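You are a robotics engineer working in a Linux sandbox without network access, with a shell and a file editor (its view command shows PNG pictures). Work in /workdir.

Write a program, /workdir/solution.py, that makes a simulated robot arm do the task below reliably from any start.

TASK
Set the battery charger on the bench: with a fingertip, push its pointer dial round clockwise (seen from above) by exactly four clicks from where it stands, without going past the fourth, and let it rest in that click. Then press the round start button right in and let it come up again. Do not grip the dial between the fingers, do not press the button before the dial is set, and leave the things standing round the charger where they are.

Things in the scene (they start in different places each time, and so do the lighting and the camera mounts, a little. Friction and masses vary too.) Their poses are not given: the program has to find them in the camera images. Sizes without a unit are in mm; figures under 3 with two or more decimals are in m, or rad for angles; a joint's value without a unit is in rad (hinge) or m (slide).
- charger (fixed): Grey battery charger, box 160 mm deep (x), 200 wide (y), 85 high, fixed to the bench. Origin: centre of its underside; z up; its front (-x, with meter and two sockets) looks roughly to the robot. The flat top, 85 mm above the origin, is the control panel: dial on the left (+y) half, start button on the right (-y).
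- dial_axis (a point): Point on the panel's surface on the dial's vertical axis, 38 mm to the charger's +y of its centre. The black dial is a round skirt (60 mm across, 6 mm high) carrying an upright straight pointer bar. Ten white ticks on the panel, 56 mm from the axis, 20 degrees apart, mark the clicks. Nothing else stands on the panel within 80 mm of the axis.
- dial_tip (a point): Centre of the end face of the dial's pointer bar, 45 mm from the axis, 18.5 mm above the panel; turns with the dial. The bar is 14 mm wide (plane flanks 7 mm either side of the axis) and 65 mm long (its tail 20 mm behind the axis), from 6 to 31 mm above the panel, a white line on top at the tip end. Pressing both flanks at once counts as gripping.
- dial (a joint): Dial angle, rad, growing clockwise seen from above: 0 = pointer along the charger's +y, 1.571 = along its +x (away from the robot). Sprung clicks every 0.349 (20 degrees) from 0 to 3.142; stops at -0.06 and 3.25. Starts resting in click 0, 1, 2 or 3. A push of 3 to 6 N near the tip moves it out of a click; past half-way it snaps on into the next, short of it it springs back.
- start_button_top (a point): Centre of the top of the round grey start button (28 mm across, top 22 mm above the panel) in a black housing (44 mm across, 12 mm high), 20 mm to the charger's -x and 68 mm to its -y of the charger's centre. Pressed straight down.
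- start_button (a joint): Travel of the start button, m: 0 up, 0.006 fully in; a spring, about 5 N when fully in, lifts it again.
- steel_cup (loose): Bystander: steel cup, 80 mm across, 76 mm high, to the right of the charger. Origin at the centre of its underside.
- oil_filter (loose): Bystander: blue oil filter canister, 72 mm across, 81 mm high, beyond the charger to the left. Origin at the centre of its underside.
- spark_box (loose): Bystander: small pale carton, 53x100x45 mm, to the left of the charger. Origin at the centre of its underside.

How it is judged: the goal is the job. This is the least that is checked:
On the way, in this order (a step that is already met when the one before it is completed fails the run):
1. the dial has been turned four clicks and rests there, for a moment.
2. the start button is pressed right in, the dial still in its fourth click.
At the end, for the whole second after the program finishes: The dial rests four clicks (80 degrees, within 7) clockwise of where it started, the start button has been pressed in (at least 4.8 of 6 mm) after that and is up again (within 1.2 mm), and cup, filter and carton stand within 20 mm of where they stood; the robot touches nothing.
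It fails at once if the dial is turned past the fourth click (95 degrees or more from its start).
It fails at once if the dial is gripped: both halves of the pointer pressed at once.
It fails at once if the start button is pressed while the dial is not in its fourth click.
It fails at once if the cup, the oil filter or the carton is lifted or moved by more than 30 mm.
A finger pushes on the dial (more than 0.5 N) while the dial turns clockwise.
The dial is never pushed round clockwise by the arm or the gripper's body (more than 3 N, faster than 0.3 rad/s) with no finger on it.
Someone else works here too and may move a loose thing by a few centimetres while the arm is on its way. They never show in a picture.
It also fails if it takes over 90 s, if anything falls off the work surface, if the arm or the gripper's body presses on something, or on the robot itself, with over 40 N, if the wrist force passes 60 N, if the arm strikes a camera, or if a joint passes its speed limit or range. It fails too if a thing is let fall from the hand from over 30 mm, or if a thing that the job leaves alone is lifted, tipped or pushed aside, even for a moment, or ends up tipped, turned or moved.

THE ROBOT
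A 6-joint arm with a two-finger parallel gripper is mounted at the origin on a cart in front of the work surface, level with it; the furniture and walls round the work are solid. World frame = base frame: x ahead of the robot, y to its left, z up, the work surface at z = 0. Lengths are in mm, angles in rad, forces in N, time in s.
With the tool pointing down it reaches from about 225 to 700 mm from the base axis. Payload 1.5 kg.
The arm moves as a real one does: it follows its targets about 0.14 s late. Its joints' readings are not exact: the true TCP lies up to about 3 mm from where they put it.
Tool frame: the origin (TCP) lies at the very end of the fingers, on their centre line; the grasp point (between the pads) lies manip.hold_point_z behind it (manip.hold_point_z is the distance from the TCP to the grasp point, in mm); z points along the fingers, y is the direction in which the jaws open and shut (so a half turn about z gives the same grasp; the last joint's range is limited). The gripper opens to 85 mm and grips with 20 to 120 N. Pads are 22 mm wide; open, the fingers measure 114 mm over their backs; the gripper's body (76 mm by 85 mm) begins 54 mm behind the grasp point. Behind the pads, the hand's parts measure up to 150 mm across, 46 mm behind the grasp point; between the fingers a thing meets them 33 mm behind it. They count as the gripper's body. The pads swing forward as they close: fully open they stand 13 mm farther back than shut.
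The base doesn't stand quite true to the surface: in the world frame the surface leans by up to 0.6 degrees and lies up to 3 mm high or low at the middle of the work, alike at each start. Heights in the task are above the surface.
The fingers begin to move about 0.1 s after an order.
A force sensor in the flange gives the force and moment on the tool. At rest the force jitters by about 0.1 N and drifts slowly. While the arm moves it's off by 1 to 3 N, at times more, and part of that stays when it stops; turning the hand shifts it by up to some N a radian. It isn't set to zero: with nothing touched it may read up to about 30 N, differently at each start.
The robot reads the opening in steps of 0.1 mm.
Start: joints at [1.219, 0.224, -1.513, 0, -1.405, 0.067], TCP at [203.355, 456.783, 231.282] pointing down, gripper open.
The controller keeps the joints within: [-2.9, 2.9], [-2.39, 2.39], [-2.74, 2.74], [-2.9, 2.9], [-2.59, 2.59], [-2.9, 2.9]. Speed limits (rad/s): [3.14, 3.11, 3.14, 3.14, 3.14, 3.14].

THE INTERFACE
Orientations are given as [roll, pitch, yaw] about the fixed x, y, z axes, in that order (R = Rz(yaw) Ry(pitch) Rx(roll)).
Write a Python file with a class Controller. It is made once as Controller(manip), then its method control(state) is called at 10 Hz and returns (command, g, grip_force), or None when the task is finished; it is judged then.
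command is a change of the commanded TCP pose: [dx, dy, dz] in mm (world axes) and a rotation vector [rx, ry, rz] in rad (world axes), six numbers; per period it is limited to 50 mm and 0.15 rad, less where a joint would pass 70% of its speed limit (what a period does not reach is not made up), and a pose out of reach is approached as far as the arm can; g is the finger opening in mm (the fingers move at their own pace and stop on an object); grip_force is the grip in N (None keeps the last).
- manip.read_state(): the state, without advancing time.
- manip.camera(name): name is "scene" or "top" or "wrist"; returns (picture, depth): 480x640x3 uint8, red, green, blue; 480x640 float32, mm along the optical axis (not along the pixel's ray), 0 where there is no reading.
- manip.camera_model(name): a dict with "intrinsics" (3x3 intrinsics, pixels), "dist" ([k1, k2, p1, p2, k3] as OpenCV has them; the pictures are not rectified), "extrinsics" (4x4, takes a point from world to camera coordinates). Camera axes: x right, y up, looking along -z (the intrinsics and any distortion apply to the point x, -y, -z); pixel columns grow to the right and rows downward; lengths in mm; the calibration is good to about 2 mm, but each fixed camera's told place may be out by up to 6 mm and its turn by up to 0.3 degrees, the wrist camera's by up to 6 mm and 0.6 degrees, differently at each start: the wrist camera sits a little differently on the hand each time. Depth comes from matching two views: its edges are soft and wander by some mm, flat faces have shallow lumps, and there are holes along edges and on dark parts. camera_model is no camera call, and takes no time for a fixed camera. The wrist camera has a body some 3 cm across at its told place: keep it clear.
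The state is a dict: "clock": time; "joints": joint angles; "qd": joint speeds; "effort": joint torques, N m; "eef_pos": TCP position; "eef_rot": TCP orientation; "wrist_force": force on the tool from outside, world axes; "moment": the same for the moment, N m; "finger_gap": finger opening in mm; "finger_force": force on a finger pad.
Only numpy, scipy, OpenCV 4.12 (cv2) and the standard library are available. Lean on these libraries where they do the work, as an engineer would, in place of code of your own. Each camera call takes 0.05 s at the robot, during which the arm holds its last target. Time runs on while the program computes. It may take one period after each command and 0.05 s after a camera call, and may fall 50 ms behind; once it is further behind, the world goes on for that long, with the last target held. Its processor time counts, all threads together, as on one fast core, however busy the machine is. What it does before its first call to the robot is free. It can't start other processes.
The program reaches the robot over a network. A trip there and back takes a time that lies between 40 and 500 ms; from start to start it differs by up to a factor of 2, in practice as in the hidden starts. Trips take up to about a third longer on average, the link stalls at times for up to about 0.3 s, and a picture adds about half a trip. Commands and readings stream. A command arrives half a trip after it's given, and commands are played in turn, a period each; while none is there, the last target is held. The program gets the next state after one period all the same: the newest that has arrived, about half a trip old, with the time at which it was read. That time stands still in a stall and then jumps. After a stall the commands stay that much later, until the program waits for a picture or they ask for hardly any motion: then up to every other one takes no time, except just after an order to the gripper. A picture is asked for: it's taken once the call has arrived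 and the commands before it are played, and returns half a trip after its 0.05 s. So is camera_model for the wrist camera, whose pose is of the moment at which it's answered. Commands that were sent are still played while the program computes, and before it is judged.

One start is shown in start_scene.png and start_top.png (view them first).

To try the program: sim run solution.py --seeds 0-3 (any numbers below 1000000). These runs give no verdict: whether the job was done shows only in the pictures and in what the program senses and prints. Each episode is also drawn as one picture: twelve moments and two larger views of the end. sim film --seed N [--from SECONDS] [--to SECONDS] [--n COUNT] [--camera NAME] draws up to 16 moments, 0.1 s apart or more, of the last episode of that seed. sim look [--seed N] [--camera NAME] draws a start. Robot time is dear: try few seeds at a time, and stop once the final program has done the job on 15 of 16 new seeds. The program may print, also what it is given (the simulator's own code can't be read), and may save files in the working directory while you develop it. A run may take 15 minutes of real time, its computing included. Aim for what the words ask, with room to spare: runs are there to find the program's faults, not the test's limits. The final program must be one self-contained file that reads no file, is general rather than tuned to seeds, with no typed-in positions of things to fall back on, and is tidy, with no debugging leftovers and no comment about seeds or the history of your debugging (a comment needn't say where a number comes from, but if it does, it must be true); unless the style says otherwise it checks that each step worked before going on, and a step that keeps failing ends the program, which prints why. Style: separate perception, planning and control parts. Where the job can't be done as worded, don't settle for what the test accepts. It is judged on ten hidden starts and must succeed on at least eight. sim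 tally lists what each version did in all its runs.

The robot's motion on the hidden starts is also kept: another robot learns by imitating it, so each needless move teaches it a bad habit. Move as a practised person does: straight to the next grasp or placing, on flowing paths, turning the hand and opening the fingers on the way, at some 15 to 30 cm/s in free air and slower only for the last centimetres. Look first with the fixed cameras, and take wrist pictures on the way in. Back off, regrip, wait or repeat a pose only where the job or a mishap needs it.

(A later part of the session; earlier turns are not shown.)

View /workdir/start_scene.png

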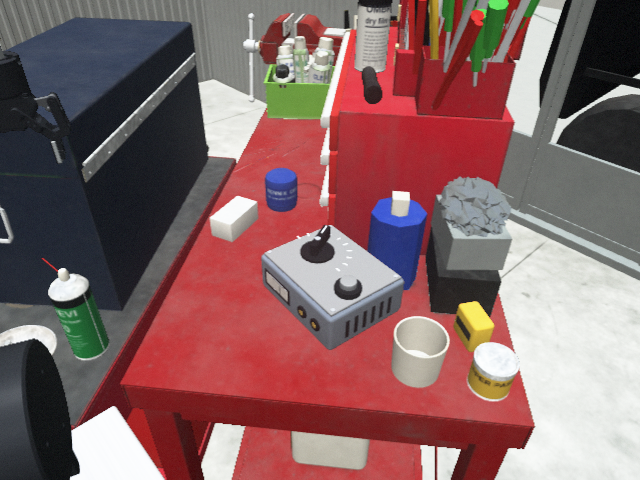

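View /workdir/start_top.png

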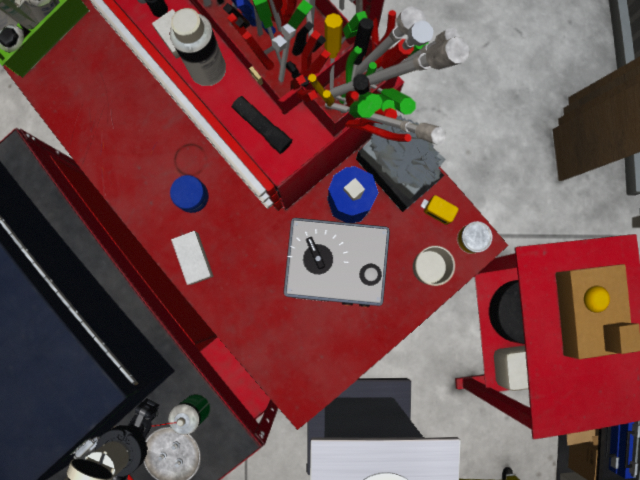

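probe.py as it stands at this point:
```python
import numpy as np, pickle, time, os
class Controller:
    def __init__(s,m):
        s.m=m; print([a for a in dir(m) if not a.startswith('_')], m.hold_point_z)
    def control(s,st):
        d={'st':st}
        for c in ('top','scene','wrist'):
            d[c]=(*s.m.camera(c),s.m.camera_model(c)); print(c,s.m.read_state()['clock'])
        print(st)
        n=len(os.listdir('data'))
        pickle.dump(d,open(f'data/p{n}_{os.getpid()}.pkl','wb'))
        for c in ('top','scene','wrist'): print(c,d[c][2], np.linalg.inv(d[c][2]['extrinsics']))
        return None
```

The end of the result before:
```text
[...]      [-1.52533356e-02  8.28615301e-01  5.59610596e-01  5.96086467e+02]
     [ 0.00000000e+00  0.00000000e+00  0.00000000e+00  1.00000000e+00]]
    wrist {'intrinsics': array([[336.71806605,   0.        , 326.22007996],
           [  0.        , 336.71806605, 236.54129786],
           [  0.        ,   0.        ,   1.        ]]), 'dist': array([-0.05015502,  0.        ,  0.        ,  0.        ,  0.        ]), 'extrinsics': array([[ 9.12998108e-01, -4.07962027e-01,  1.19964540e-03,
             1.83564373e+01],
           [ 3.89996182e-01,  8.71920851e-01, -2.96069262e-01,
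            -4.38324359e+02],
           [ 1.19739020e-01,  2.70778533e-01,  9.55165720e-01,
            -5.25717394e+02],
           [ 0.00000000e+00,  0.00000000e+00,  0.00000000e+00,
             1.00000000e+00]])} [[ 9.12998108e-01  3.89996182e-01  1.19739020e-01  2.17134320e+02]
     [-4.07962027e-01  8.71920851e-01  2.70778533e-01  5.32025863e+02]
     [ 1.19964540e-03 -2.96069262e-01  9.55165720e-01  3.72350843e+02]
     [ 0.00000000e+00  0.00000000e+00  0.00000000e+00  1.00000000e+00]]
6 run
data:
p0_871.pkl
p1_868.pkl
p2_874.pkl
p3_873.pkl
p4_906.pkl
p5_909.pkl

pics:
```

```bash
cd /workdir; cat > v.py <<'E'
import pickle,glob,cv2,numpy as np
fs=sorted(glob.glob('data/p*.pkl'))
D=[pickle.load(open(f,'rb')) for f in fs]
def grid(L,n): return np.vstack([np.hstack(L[i:i+n]) for i in range(0,len(L),n)])
cv2.imwrite('pics/a.png',grid([cv2.resize(d['top'][0][140:360,200:480,::-1],None,fx=2.2,fy=2.2,interpolation=cv2.INTER_CUBIC) for d in D],3))
cv2.imwrite('pics/b.png',grid([cv2.resize(d['scene'][0][160:380,200:480,::-1],None,fx=2.2,fy=2.2,interpolation=cv2.INTER_CUBIC) for d in D],3))
def hm(c):
    im,dep,m=c
    u,v=np.meshgrid(np.arange(640.),np.arange(480.))
    n=cv2.undistortPoints(np.stack([u,v],-1).reshape(-1,1,2),m['intrinsics'],m['dist']).reshape(480,640,2)
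    P=np.stack([n[...,0]*dep,-n[...,1]*dep,-dep],-1); T=np.linalg.inv(m['extrinsics'])
    W=P@T[:3,:3].T+T[:3,3]
    o=cv2.applyColorMap(np.clip((W[...,2]+20)/250*255,0,255).astype(np.uint8),cv2.COLORMAP_TURBO);o[dep==0]=0
    return o
d=D[0]
cv2.imwrite('pics/c.png',grid([d[c][0][...,::-1] for c in ('top','scene','wrist')]+[hm(d[c]) for c in ('top','scene','wrist')],3))
E
python3 v.py
```

View /workdir/pics/a.png

View /workdir/pics/b.png

View /workdir/pics/c.png

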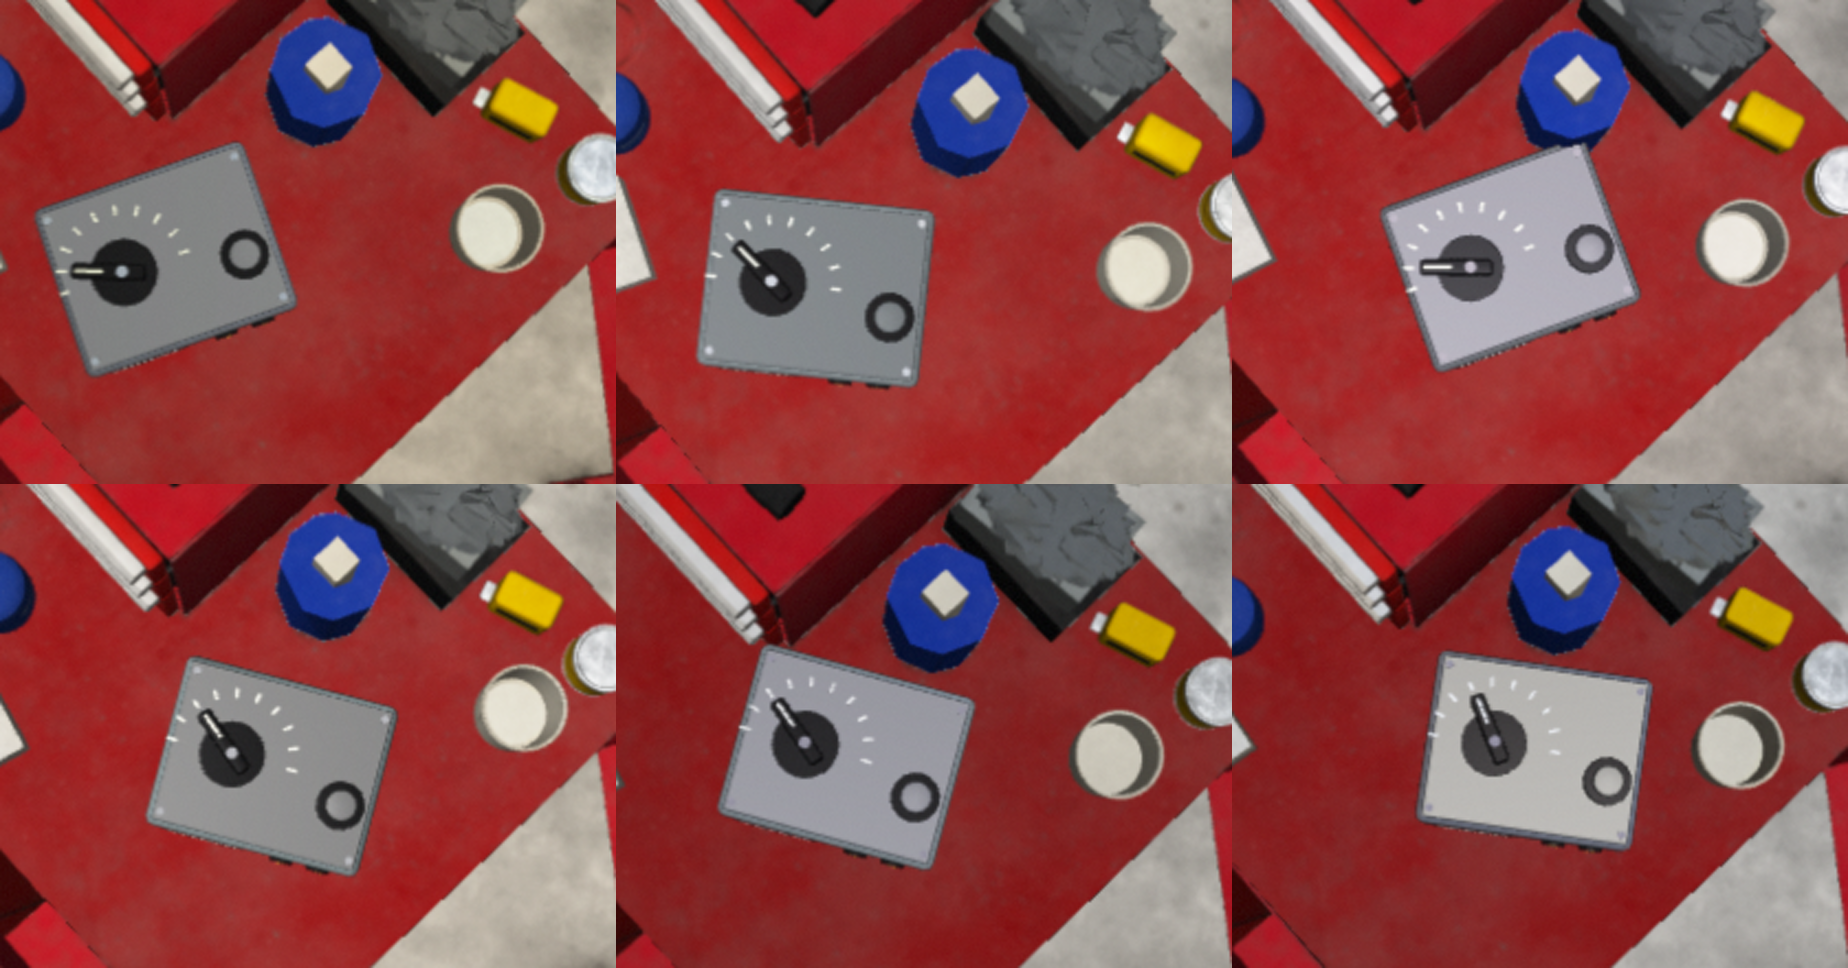

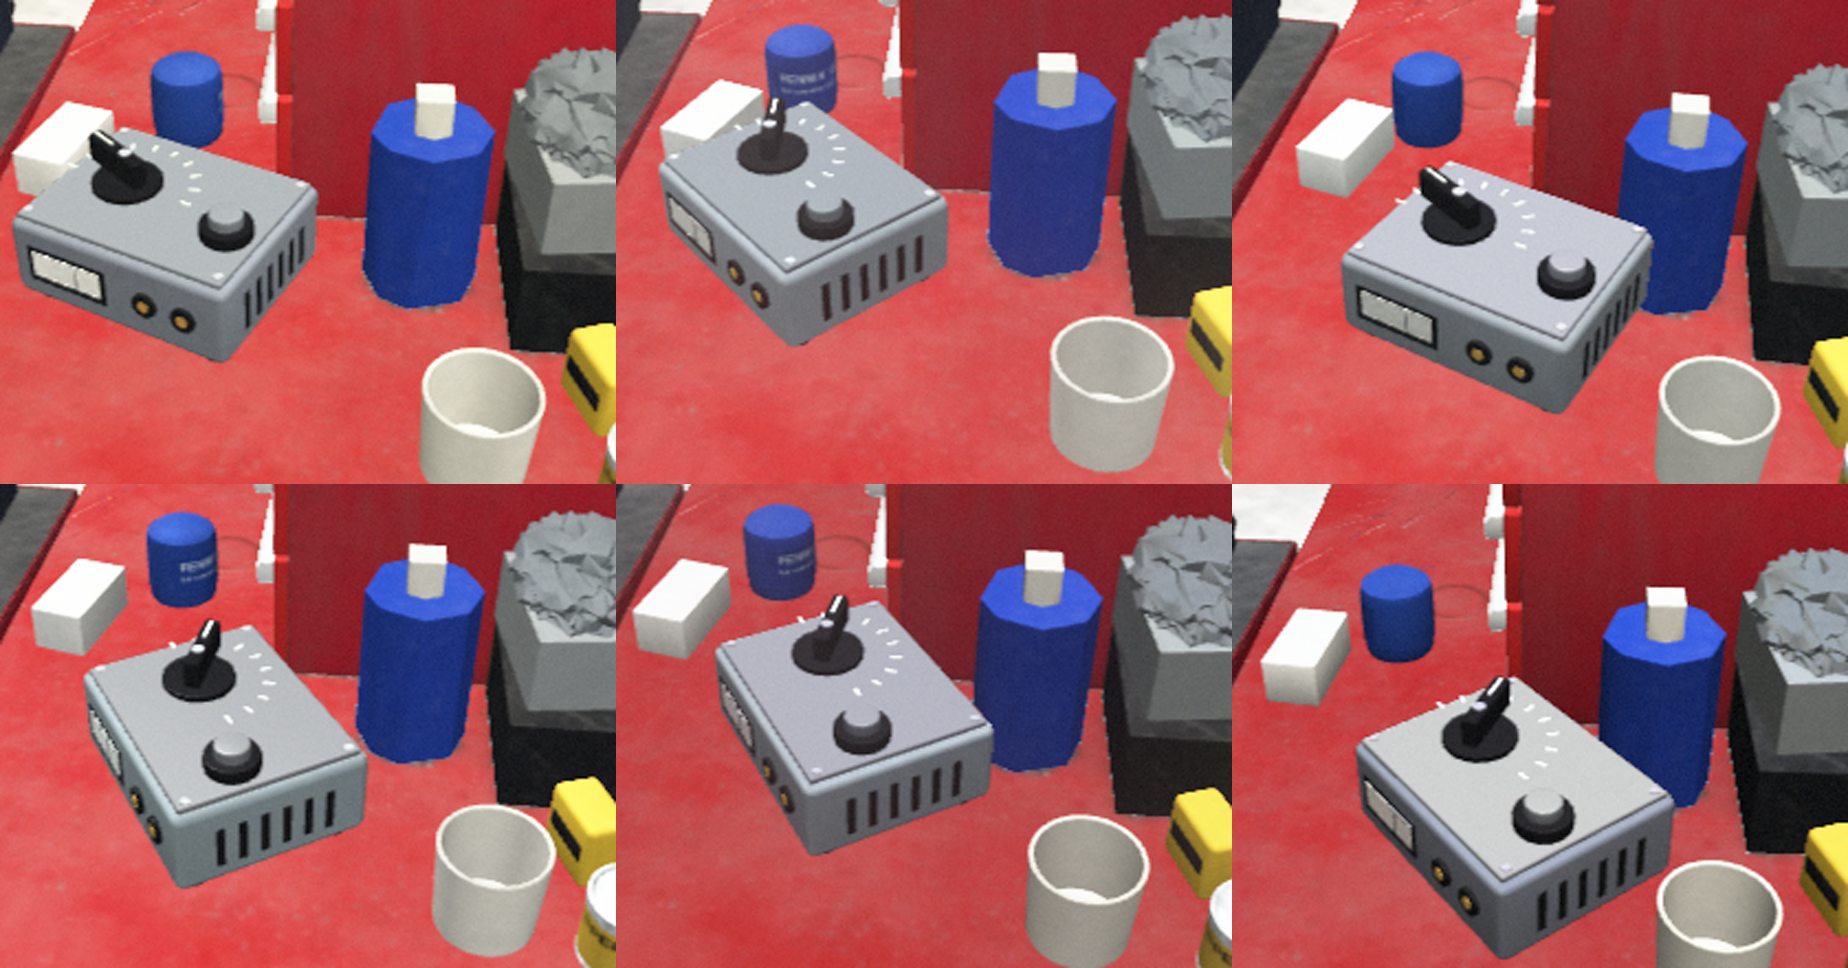

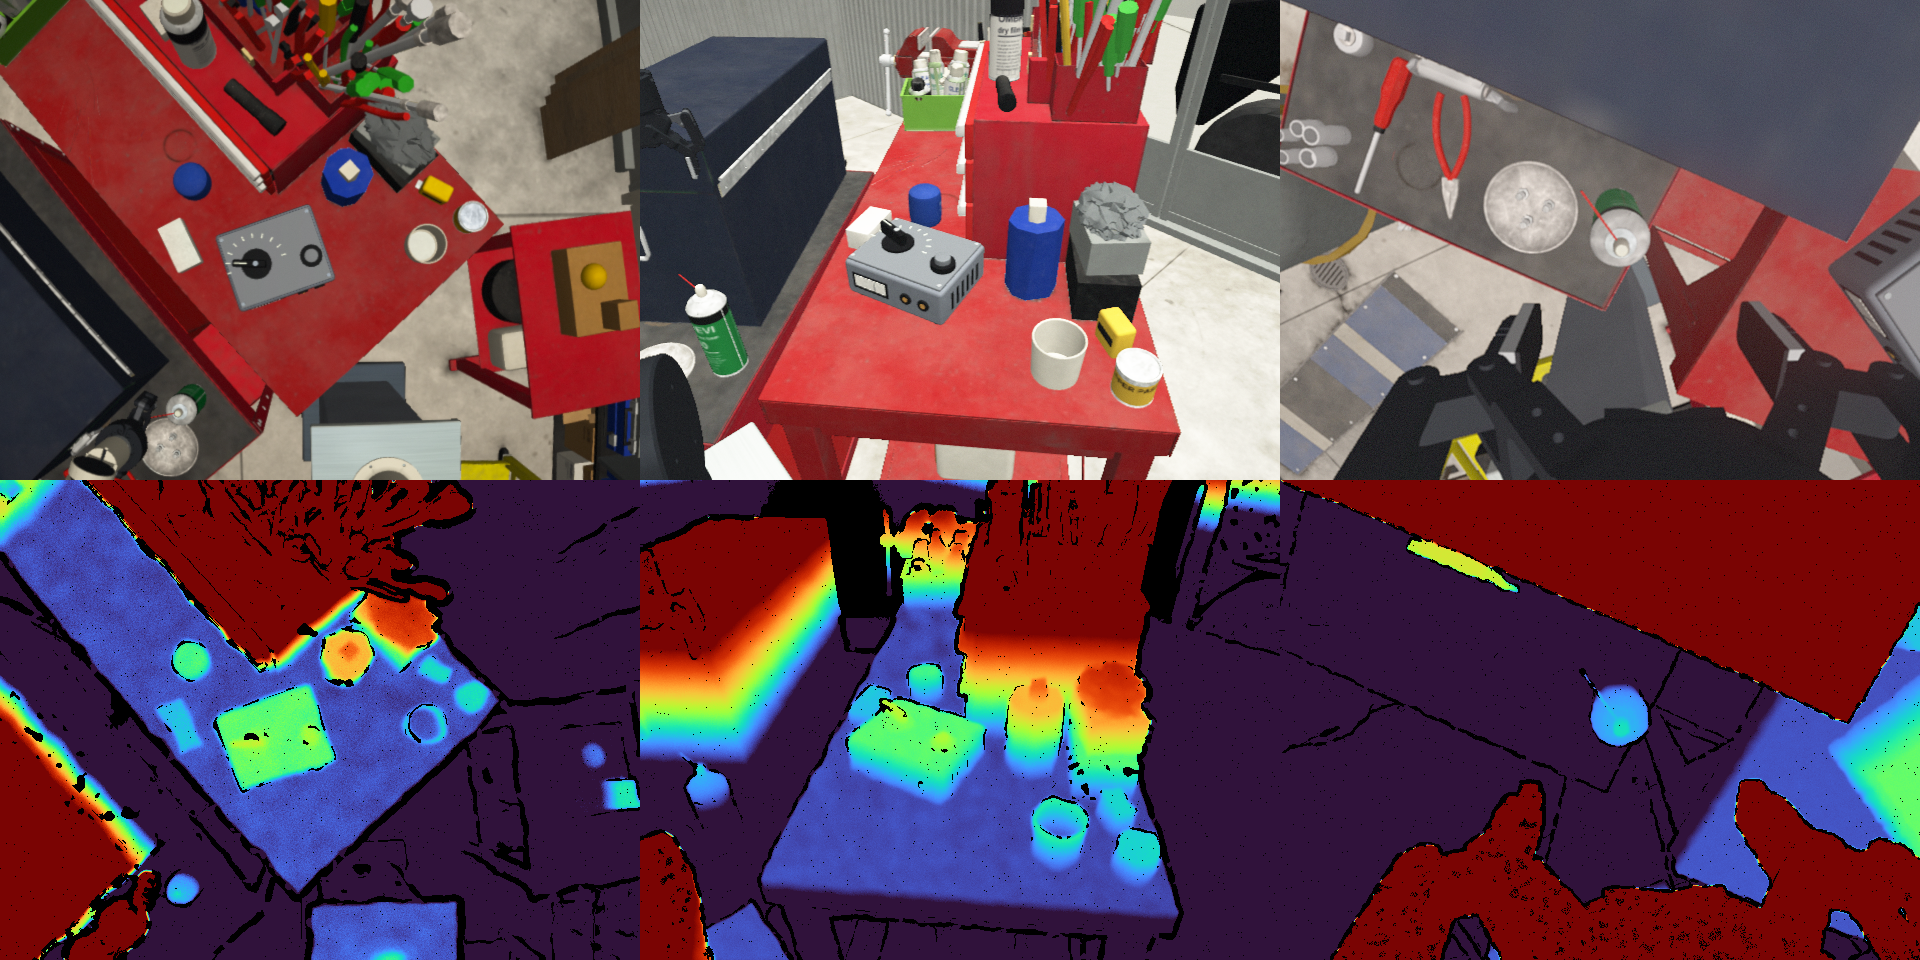

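```bash
cd /workdir; cat > v2.py <<'E'
import pickle,glob,cv2,numpy as np
from scipy.spatial.transform import Rotation as R
fs=sorted(glob.glob('data/p*.pkl'))
D=[pickle.load(open(f,'rb')) for f in fs]
def cloud(c):
    im,dep,m=c
    u,v=np.meshgrid(np.arange(640.),np.arange(480.))
    n=cv2.undistortPoints(np.stack([u,v],-1).reshape(-1,1,2),m['intrinsics'],m['dist']).reshape(480,640,2)
    P=np.stack([n[...,0]*dep,-n[...,1]*dep,-dep],-1); T=np.linalg.inv(m['extrinsics'])
    W=P@T[:3,:3].T+T[:3,3]
    return W[dep>0]
out=[]
for d in (D[0],D[4]):
    W=np.vstack([cloud(d[c]) for c in ('top','scene','wrist')])
    H=np.full((300,330),-100.)
    i=((900-W[:,0])/3).astype(int); j=((700-W[:,1])/3).astype(int)
    k=(i>=0)&(i<300)&(j>=0)&(j<330)
    np.maximum.at(H,(i[k],j[k]),W[k,2])
    o=cv2.applyColorMap(np.clip((H+20)/520*255,0,255).astype(np.uint8),cv2.COLORMAP_TURBO)
    o=cv2.resize(o,None,fx=3,fy=3,interpolation=0)
    for x in range(0,900,100):
        cv2.line(o,(0,900-x),(990,900-x),(255,255,255),1);cv2.putText(o,str(x),(0,897-x),0,.5,(255,255,255))
    for y in range(-200,700,100):
        cv2.line(o,(700-y,0),(700-y,900),(255,255,255),1);cv2.putText(o,str(y),(700-y,12),0,.5,(255,255,255))
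    out.append(o)
    for p in [(660,210),(400,560),(620,70),(700,0),(750,150)]: print(p,H[(900-p[0])//3-2:(900-p[0])//3+3,(700-p[1])//3-2:(700-p[1])//3+3].max())
cv2.imwrite('pics/a.png',np.hstack(out))
st=D[0]['st'];T=np.eye(4);T[:3,:3]=R.from_euler('xyz',st['eef_rot']).as_matrix();T[:3,3]=st['eef_pos']
print(T.round(3));print((np.linalg.inv(T)@np.linalg.inv(D[0]['wrist'][2]['extrinsics'])).round(3))
E
python3 v2.py
```

View /workdir/pics/a.png

```text
(660, 210) 295.0087291948021
(400, 560) -100.0
(620, 70) 152.04715563718582
(700, 0) 206.8491282658997
(750, 150) 467.15399769251314
(660, 210) 292.6748277990112
(400, 560) -100.0
(620, 70) 152.0021811996827
(700, 0) 421.401337371197
(750, 150) 456.7970046777206
[[ 4.07000e-01  9.14000e-01 -1.00000e-03  2.03225e+02]
 [ 9.14000e-01 -4.07000e-01 -1.00000e-03  4.56540e+02]
 [-1.00000e-03 -0.00000e+00 -1.00000e+00  2.30714e+02]
 [ 0.00000e+00  0.00000e+00  0.00000e+00  1.00000e+00]]
[[-1.00000e-03  9.56000e-01  2.95000e-01  7.44400e+01]
 [ 1.00000e+00  2.00000e-03 -1.00000e-03 -1.79970e+01]
 [-1.00000e-03  2.95000e-01 -9.56000e-01 -1.41729e+02]
 [ 0.00000e+00  0.00000e+00  0.00000e+00  1.00000e+00]]
```

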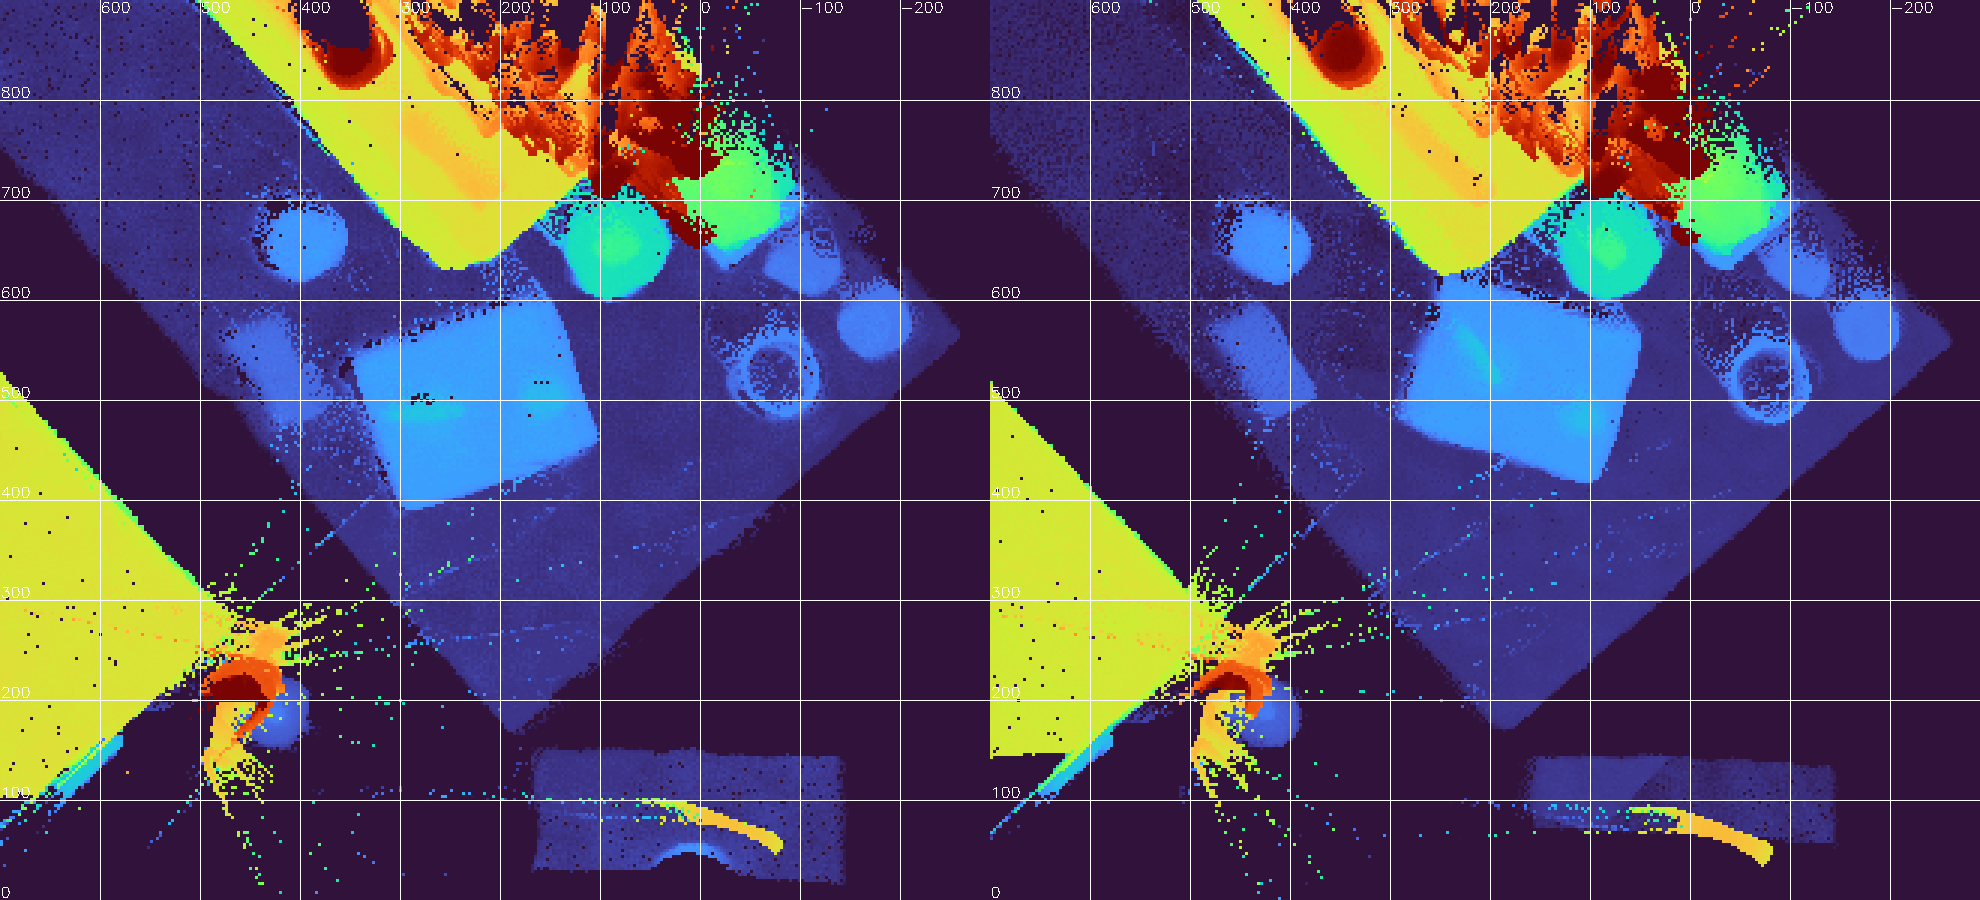

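```bash
cd /workdir; cat > per.py <<'E'
import numpy as np, cv2
from scipy import ndimage
from scipy.spatial.transform import Rotation
PANEL_SIZE=(160.,200.); PANEL_HEIGHT=85.
AXIS=np.array([0,38.]); BUTTON=np.array([-20,-68.]); CLICK=np.radians(20)
def unit(a): return np.stack([np.cos(a),np.sin(a),np.zeros_like(a)],-1)
class View:
    def __init__(s,picture,depth,model,pose):
        s.grey=cv2.cvtColor(picture,cv2.COLOR_RGB2GRAY).astype(np.float32); s.depth=depth
        s.K=np.asarray(model['intrinsics']); s.dist=np.asarray(model['dist']); s.pose=pose
    def project(s,P):
        c=(P-s.pose[:3,3])@s.pose[:3,:3]*[1,-1,-1]
        n=c[...,:2]/c[...,2:]
        r2=(n**2).sum(-1,keepdims=True)
        return n*(1+s.dist[0]*r2)*s.K[0,0]+s.K[:2,2]
    def sample(s,P):
        uv=s.project(P).astype(np.float32)
        return cv2.remap(s.grey,uv[...,0],uv[...,1],cv2.INTER_LINEAR,borderMode=cv2.BORDER_REPLICATE)
    def cloud(s,step=2):
        v,u=np.mgrid[0:480:step,0:640:step]
        n=cv2.undistortPoints(np.stack([u,v],-1).reshape(-1,1,2).astype(np.float32),s.K,s.dist).reshape(*u.shape,2)
        d=s.depth[::step,::step]
        P=np.stack([n[...,0]*d,-n[...,1]*d,-d],-1)@s.pose[:3,:3].T+s.pose[:3,3]
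        P[d==0]=np.nan
        return P
def find_panel(view):
    P=view.cloud()
    m=(np.abs(P[...,2]-PANEL_HEIGHT-8)<24).astype(np.uint8)
    m=cv2.morphologyEx(cv2.morphologyEx(m,cv2.MORPH_CLOSE,np.ones((2,2))),cv2.MORPH_OPEN,np.ones((7,7)))
    n,lab=cv2.connectedComponents(m);best=[]
    for i in range(1,n):
        Q=P[lab==i];Q=Q[np.isfinite(Q[:,2])]
        c,(w,h),a=cv2.minAreaRect(Q[:,:2].astype(np.float32))
        if w>h: w,h,a=h,w,a+90
        best.append((abs(w-160)+abs(h-200),c,a,np.median(Q[:,2]),w,h))
    e,c,a,z,w,h=min(best)
    a=np.radians(a)
    if unit(a)[:2]@c<0:a-=np.pi
    return np.array([*c,z]),a,(w,h)
def find_disc(view,guess,radius,reach):
    step=.5;k=int((radius+4)/step);n=k+int(reach/step)
    g=np.mgrid[-n:n+1,-n:n+1]*step
    patch=view.sample(guess+np.stack([g[0],g[1],0*g[0]],-1))
    r=np.hypot(*np.mgrid[-k:k+1,-k:k+1]*step)-radius
    t=(r*np.exp(-r**2/(2*1.5**2))).astype(np.float32)
    t[t>0]/=t[t>0].sum();t[t<0]/=-t[t<0].sum()
    sc=cv2.matchTemplate(np.log(patch+20),t,cv2.TM_CCORR)
    i=np.unravel_index(sc.argmax(),sc.shape)
    return guess+[(i[0]-n+k)*step,(i[1]-n+k)*step,0],sc.max()
def find_pointer(view,axis):
    a=np.radians(np.arange(0,360,.5))[:,None]
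    r=np.arange(22,42,1.)[None,:,None]
    f=lambda o:view.sample(axis+[0,0,31]+unit(a)*r+unit(a+np.pi/2)*o).mean(1)
    sc=f(0)-np.maximum(f(4.5),f(-4.5))
    sc=ndimage.gaussian_filter1d(sc,2,mode='wrap')
    return a[sc.argmax(),0],sc.max()
def top(view):
    c,a,wh=find_panel(view)
    Rz=Rotation.from_euler('z',a).as_matrix()[:,:2]
    ax,s1=find_disc(view,c+Rz@AXIS+[0,0,3],30,20); ax[2]-=3
    bt,s2=find_disc(view,c+Rz@BUTTON+[0,0,6],22,20); bt[2]-=6
    d=bt-ax; yaw=np.arctan2(d[1],d[0])-np.arctan2(*(BUTTON-AXIS)[::-1])
    p,s3=find_pointer(view,ax)
    print(c.round(1),np.round(wh),ax.round(1),'yaw %.1f %.1f d %.1f click %.2f'%(np.degrees(a),np.degrees(yaw),np.linalg.norm(d),((yaw+np.pi/2-p+1)%(2*np.pi)-1)/CLICK),s1,s2,s3)
    return ax,bt,yaw,p
if __name__=='__main__':
    import pickle,glob,time
    for f in sorted(glob.glob('data/p*.pkl')):
        c=pickle.load(open(f,'rb'))['top'];t=time.time()
        top(View(*c,np.linalg.inv(c[2]['extrinsics'])));print(time.time()-t)
E
python3 per.py
```

```text
[490.9 227.1  87.3] [157. 195.] [485.6 267.2  87.3] yaw 18.1 18.1 d 107.9 click 1.00 0.6725482 0.7348689 124.085495
0.09232211112976074
[499.4 213.8  87.1] [155. 196.] [507.6 254.6  87.1] yaw -5.6 -5.8 d 108.0 click 2.03 0.61025935 0.6729839 133.54028
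0.07107686996459961
[510.2 128.5  88. ] [164. 202.] [500.2 169.2  88. ] yaw 20.0 19.0 d 107.6 click 0.97 0.528193 0.61536264 147.95749
0.05024909973144531
[484.4 135.7  87.2] [157. 196.] [501.8 177.3  87.2] yaw -18.2 -16.3 d 108.2 click 2.04 0.6466897 0.7146815 138.28725
0.05038046836853027
[517.9 168.2  79. ] [149. 194.] [534.4 207.6  79. ] yaw -16.7 -17.0 d 108.1 click 2.03 0.6618871 0.7213534 124.04782
0.047746896743774414
[504.3 102.6  85.7] [154. 198.] [517.1 146.3  85.7] yaw -7.2 -9.2 d 107.6 click 3.01 0.57585883 0.64950335 110.27756
0.049391746520996094
```

```bash
cd /workdir; (sed '/^if __name__/,$d' per.py; cat <<'E'
import pickle,os
from scipy.spatial.transform import Slerp
class Controller:
    def __init__(s,m): s.m=m; s.g=None
    def control(s,st):
        s.st=st
        if s.g is None: s.g=s.run()
        return next(s.g,None)
    def run(s):
        m=s.m;d={}
        d['top']=c=(*m.camera('top'),m.camera_model('top'))
        ax,bt,yaw,p=top(View(*c,np.linalg.inv(c[2]['extrinsics'])))
        h=np.arctan2(ax[1],ax[0]); R1=Rotation.from_euler('xyz',[np.pi,-np.radians(25),h])
        p0=s.st['eef_pos'];R0=Rotation.from_euler('xyz',s.st['eef_rot'])
        p1=ax+[0,0,65]-unit(h)*45
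        c=np.array([250,270,230.]);pc=p0;Rc=R0;sl=Slerp([0,1],Rotation.concatenate([R0,R1]))
        for t in np.linspace(0,1,24)[1:]:
            u=t*t*(3-2*t);q=(1-u)**2*p0+2*u*(1-u)*c+u*u*p1;R=sl(u)
            yield np.r_[q-pc,(R*Rc.inv()).as_rotvec()],0,20
            pc,Rc=q,R
            print(s.st['clock'],q.round(1),s.st['eef_pos'].round(1),s.st['wrist_force'].round(1),s.st['finger_gap'])
        d['w0']=(*m.camera('wrist'),m.camera_model('wrist'))
        for i in range(5):
            yield np.zeros(6),0,20
            print(s.st['clock'],q.round(1),s.st['eef_pos'].round(1),s.st['wrist_force'].round(1),s.st['finger_gap'])
        d['wrist']=(*m.camera('wrist'),m.camera_model('wrist'));d['st']=m.read_state();print(d['st']['joints'])
        d['scene']=(*m.camera('scene'),m.camera_model('scene'))
        d['top2']=(*m.camera('top'),m.camera_model('top'))
        pickle.dump(d,open('data/l%d_%d.pkl'%(ax[0],ax[1]),'wb'))
E
) > probe.py; sim run probe.py --seeds 2-5 | cut -c1-150 | awk 'NR<40 || !/^ +[0-9.]+ \[/'; cat > v.py <<'E'
import pickle,glob,cv2,numpy as np
D=[pickle.load(open(f,'rb')) for f in sorted(glob.glob('data/l*.pkl'))]
def dm(x):
    o=cv2.applyColorMap(np.clip((x-80)/200*255,0,255).astype(np.uint8),cv2.COLORMAP_TURBO);o[x==0]=0;return o
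cv2.imwrite('pics/a.png',np.vstack([np.hstack([d['wrist'][0][...,::-1] for d in D[:3]]),np.hstack([dm(d['wrist'][1]) for d in D[:3]]),np.hstack([D[3]['w0'][0],D[3]['scene'][0],D[3]['top2'][0]])[...,::-1]]))
E
python3 v.py
```

View /workdir/pics/a.png

```text
seed 2: ran (6.06 s, 0.13 s of it while the program computed)
  peaks (forces smoothed over 0.04 s; joint_speed as a share of its limit): {'wrist_N': 0.54, 'joint_speed': 0.2}
  printed:
    [484.4 135.7  87.2] [157. 196.] [501.8 177.3  87.2] yaw -18.2 -16.3 d 108.2 click 2.04 0.6466897 0.7146815 138.28725
    0.4333 [203.7 454.5 230.7] [203.2 456.5 230.7] [-0.3 -2.1 -8.8] 85.37400000000001
    0.5083 [205.3 448.6 230.6] [203.2 456.5 230.7] [-0.3 -2.2 -8.6] 85.37400000000001
    0.6333 [207.9 439.3 230.5] [203.2 456.5 230.7] [-0.2 -1.5 -8.8] 79.86599999999999
    0.7167 [211.8 427.1 230.1] [202.7 455.1 230.5] [-0.2 -1.6 -8.5] 68.646
    0.8333 [217.  412.5 229.4] [203.9 449.  230.2] [-0.5 -2.4 -8.5] 51.611999999999995
    0.925 [223.6 395.9 228.3] [206.7 440.5 230.3] [-0.5 -2.1 -8.2] 37.434000000000005
    1.0333 [231.9 377.8 226.6] [210.9 427.7 230.2] [-0.2 -2.  -8. ] 20.195999999999998
    1.1333 [241.9 358.7 224.3] [216.1 413.4 229.6] [-0.3 -3.3 -7.5] 4.590000000000001
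    1.2333 [253.7 339.  221.3] [222.7 397.1 228.5] [-1.6 -3.  -8.2] 0.0
    1.3333 [267.3 319.1 217.6] [231.  379.3 227. ] [ -0.4  -3.6 -10.5] 0.0
    1.425 [282.5 299.4 213.2] [240.1 362.1 225. ] [ -0.5  -3.9 -10.5] 0.0
    1.5333 [299.2 280.2 208.1] [252.6 341.  221.9] [ -0.3  -1.9 -10.8] 0.0
    1.6333 [317.1 261.8 202.4] [266.1 321.4 218.3] [-0.6 -3.3 -9.4] 0.0
    1.7333 [335.9 244.5 196.1] [281.1 301.9 214. ] [-1.3 -3.4 -9.3] 0.0
    1.825 [355.3 228.5 189.6] [296.2 284.5 209.5] [-0.  -2.7 -9.9] 0.0
    1.9333 [374.6 213.9 182.9] [315.4 264.8 203.4] [-3.8 -3.3 -8.9] 0.0
    2.0333 [393.4 200.9 176.2] [334.  247.6 197.4] [-1.8 -2.5 -8.9] 0.0
    2.125 [411.  189.5 169.9] [351.9 232.7 192.6] [-2.2 -2.8 -9.4] 0.0
    2.2167 [426.8 180.1 164.2] [370.3 218.8 188.8] [-1.8 -2.4 -9.6] 0.0
    2.3333 [440.2 172.5 159.3] [392.5 203.  181.7] [-1.3 -2.9 -9.5] 0.0
    2.4333 [450.5 166.9 155.5] [409.8 191.4 175.2] [-2.9 -3.4 -8.6] 0.0
    2.5333 [457.1 163.5 153. ] [424.3 180.9 167.9] [-2.  -3.5 -8.3] 0.0
    2.6167 [459.4 162.3 152.2] [433.8 173.4 161.5] [-2.3 -3.4 -8.9] 0.0
    3.2083 [459.4 162.3 152.2] [459.2 162.6 152.9] [-2.2 -4.1 -9. ] 0.0
    3.3167 [459.4 162.3 152.2] [459.3 162.6 152.9] [-2.3 -4.  -8.7] 0.0
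    3.4167 [459.4 162.3 152.2] [459.4 162.6 152.8] [-2. -4. -9.] 0.0
    3.5167 [459.4 162.3 152.2] [459.4 162.5 152.8] [-1.7 -3.8 -8.8] 0.0
    3.6167 [459.4 162.3 152.2] [459.5 162.5 152.8] [-2.1 -3.9 -8.6] 0.0
    [ 0.43334474 -0.07722542 -2.10682563 -0.06342945 -0.67710161  0.13443237]
seed 3: ran (6.73 s, 0.17 s of it while the program computed)
  peaks (forces smoothed over 0.04 s; joint_speed as a share of its limit): {'wrist_N': 0.56, 'joint_speed': 0.2}
  printed:
    [510.2 128.5  88. ] [164. 202.] [500.2 169.2  88. ] yaw 20.0 19.0 d 107.6 click 0.97 0.528193 0.61536264 147.95749
    0.55 [203.7 454.5 230.7] [203.2 456.5 230.7] [3.3 0.2 0.6] 85.37400000000001
    0.6417 [205.3 448.6 230.6] [203.2 456.5 230.7] [2.9 0.1 0.5] 85.37400000000001
    [ 0.42099207 -0.09053679 -2.11693249 -0.06390655 -0.68035934  0.13567502]
seed 4: ran (6.17 s, 0.16 s of it while the program computed)
  peaks (forces smoothed over 0.04 s; joint_speed as a share of its limit): {'wrist_N': 0.55, 'joint_speed': 0.2}
  printed:
    [517.9 168.2  79. ] [149. 194.] [534.4 207.6  79. ] yaw -16.7 -17.0 d 108.1 click 2.03 0.6618871 0.7213534 124.04782
    [ 0.45465398  0.05072529 -2.00158089 -0.05859395 -0.65390869  0.12270287]
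seed 5: ran (6.64 s, 0.12 s of it while the program computed)
  peaks (forces smoothed over 0.04 s; joint_speed as a share of its limit): {'wrist_N': 0.56, 'joint_speed': 0.22}
  printed:
    [504.3 102.6  85.7] [154. 198.] [517.1 146.3  85.7] yaw -7.2 -9.2 d 107.6 click 3.01 0.57585883 0.64950335 110.27756
    [ 0.36827525 -0.05997017 -2.09455956 -0.06292832 -0.6720476   0.13305744]
seed 2 drawn, picture: /workdir/pics/film_10_2.png
seed 3 drawn, picture: /workdir/pics/film_10_3.png
seed 4 drawn, picture: /workdir/pics/film_10_4.png
seed 5 drawn, picture: /workdir/pics/film_10_5.png
4 run
```

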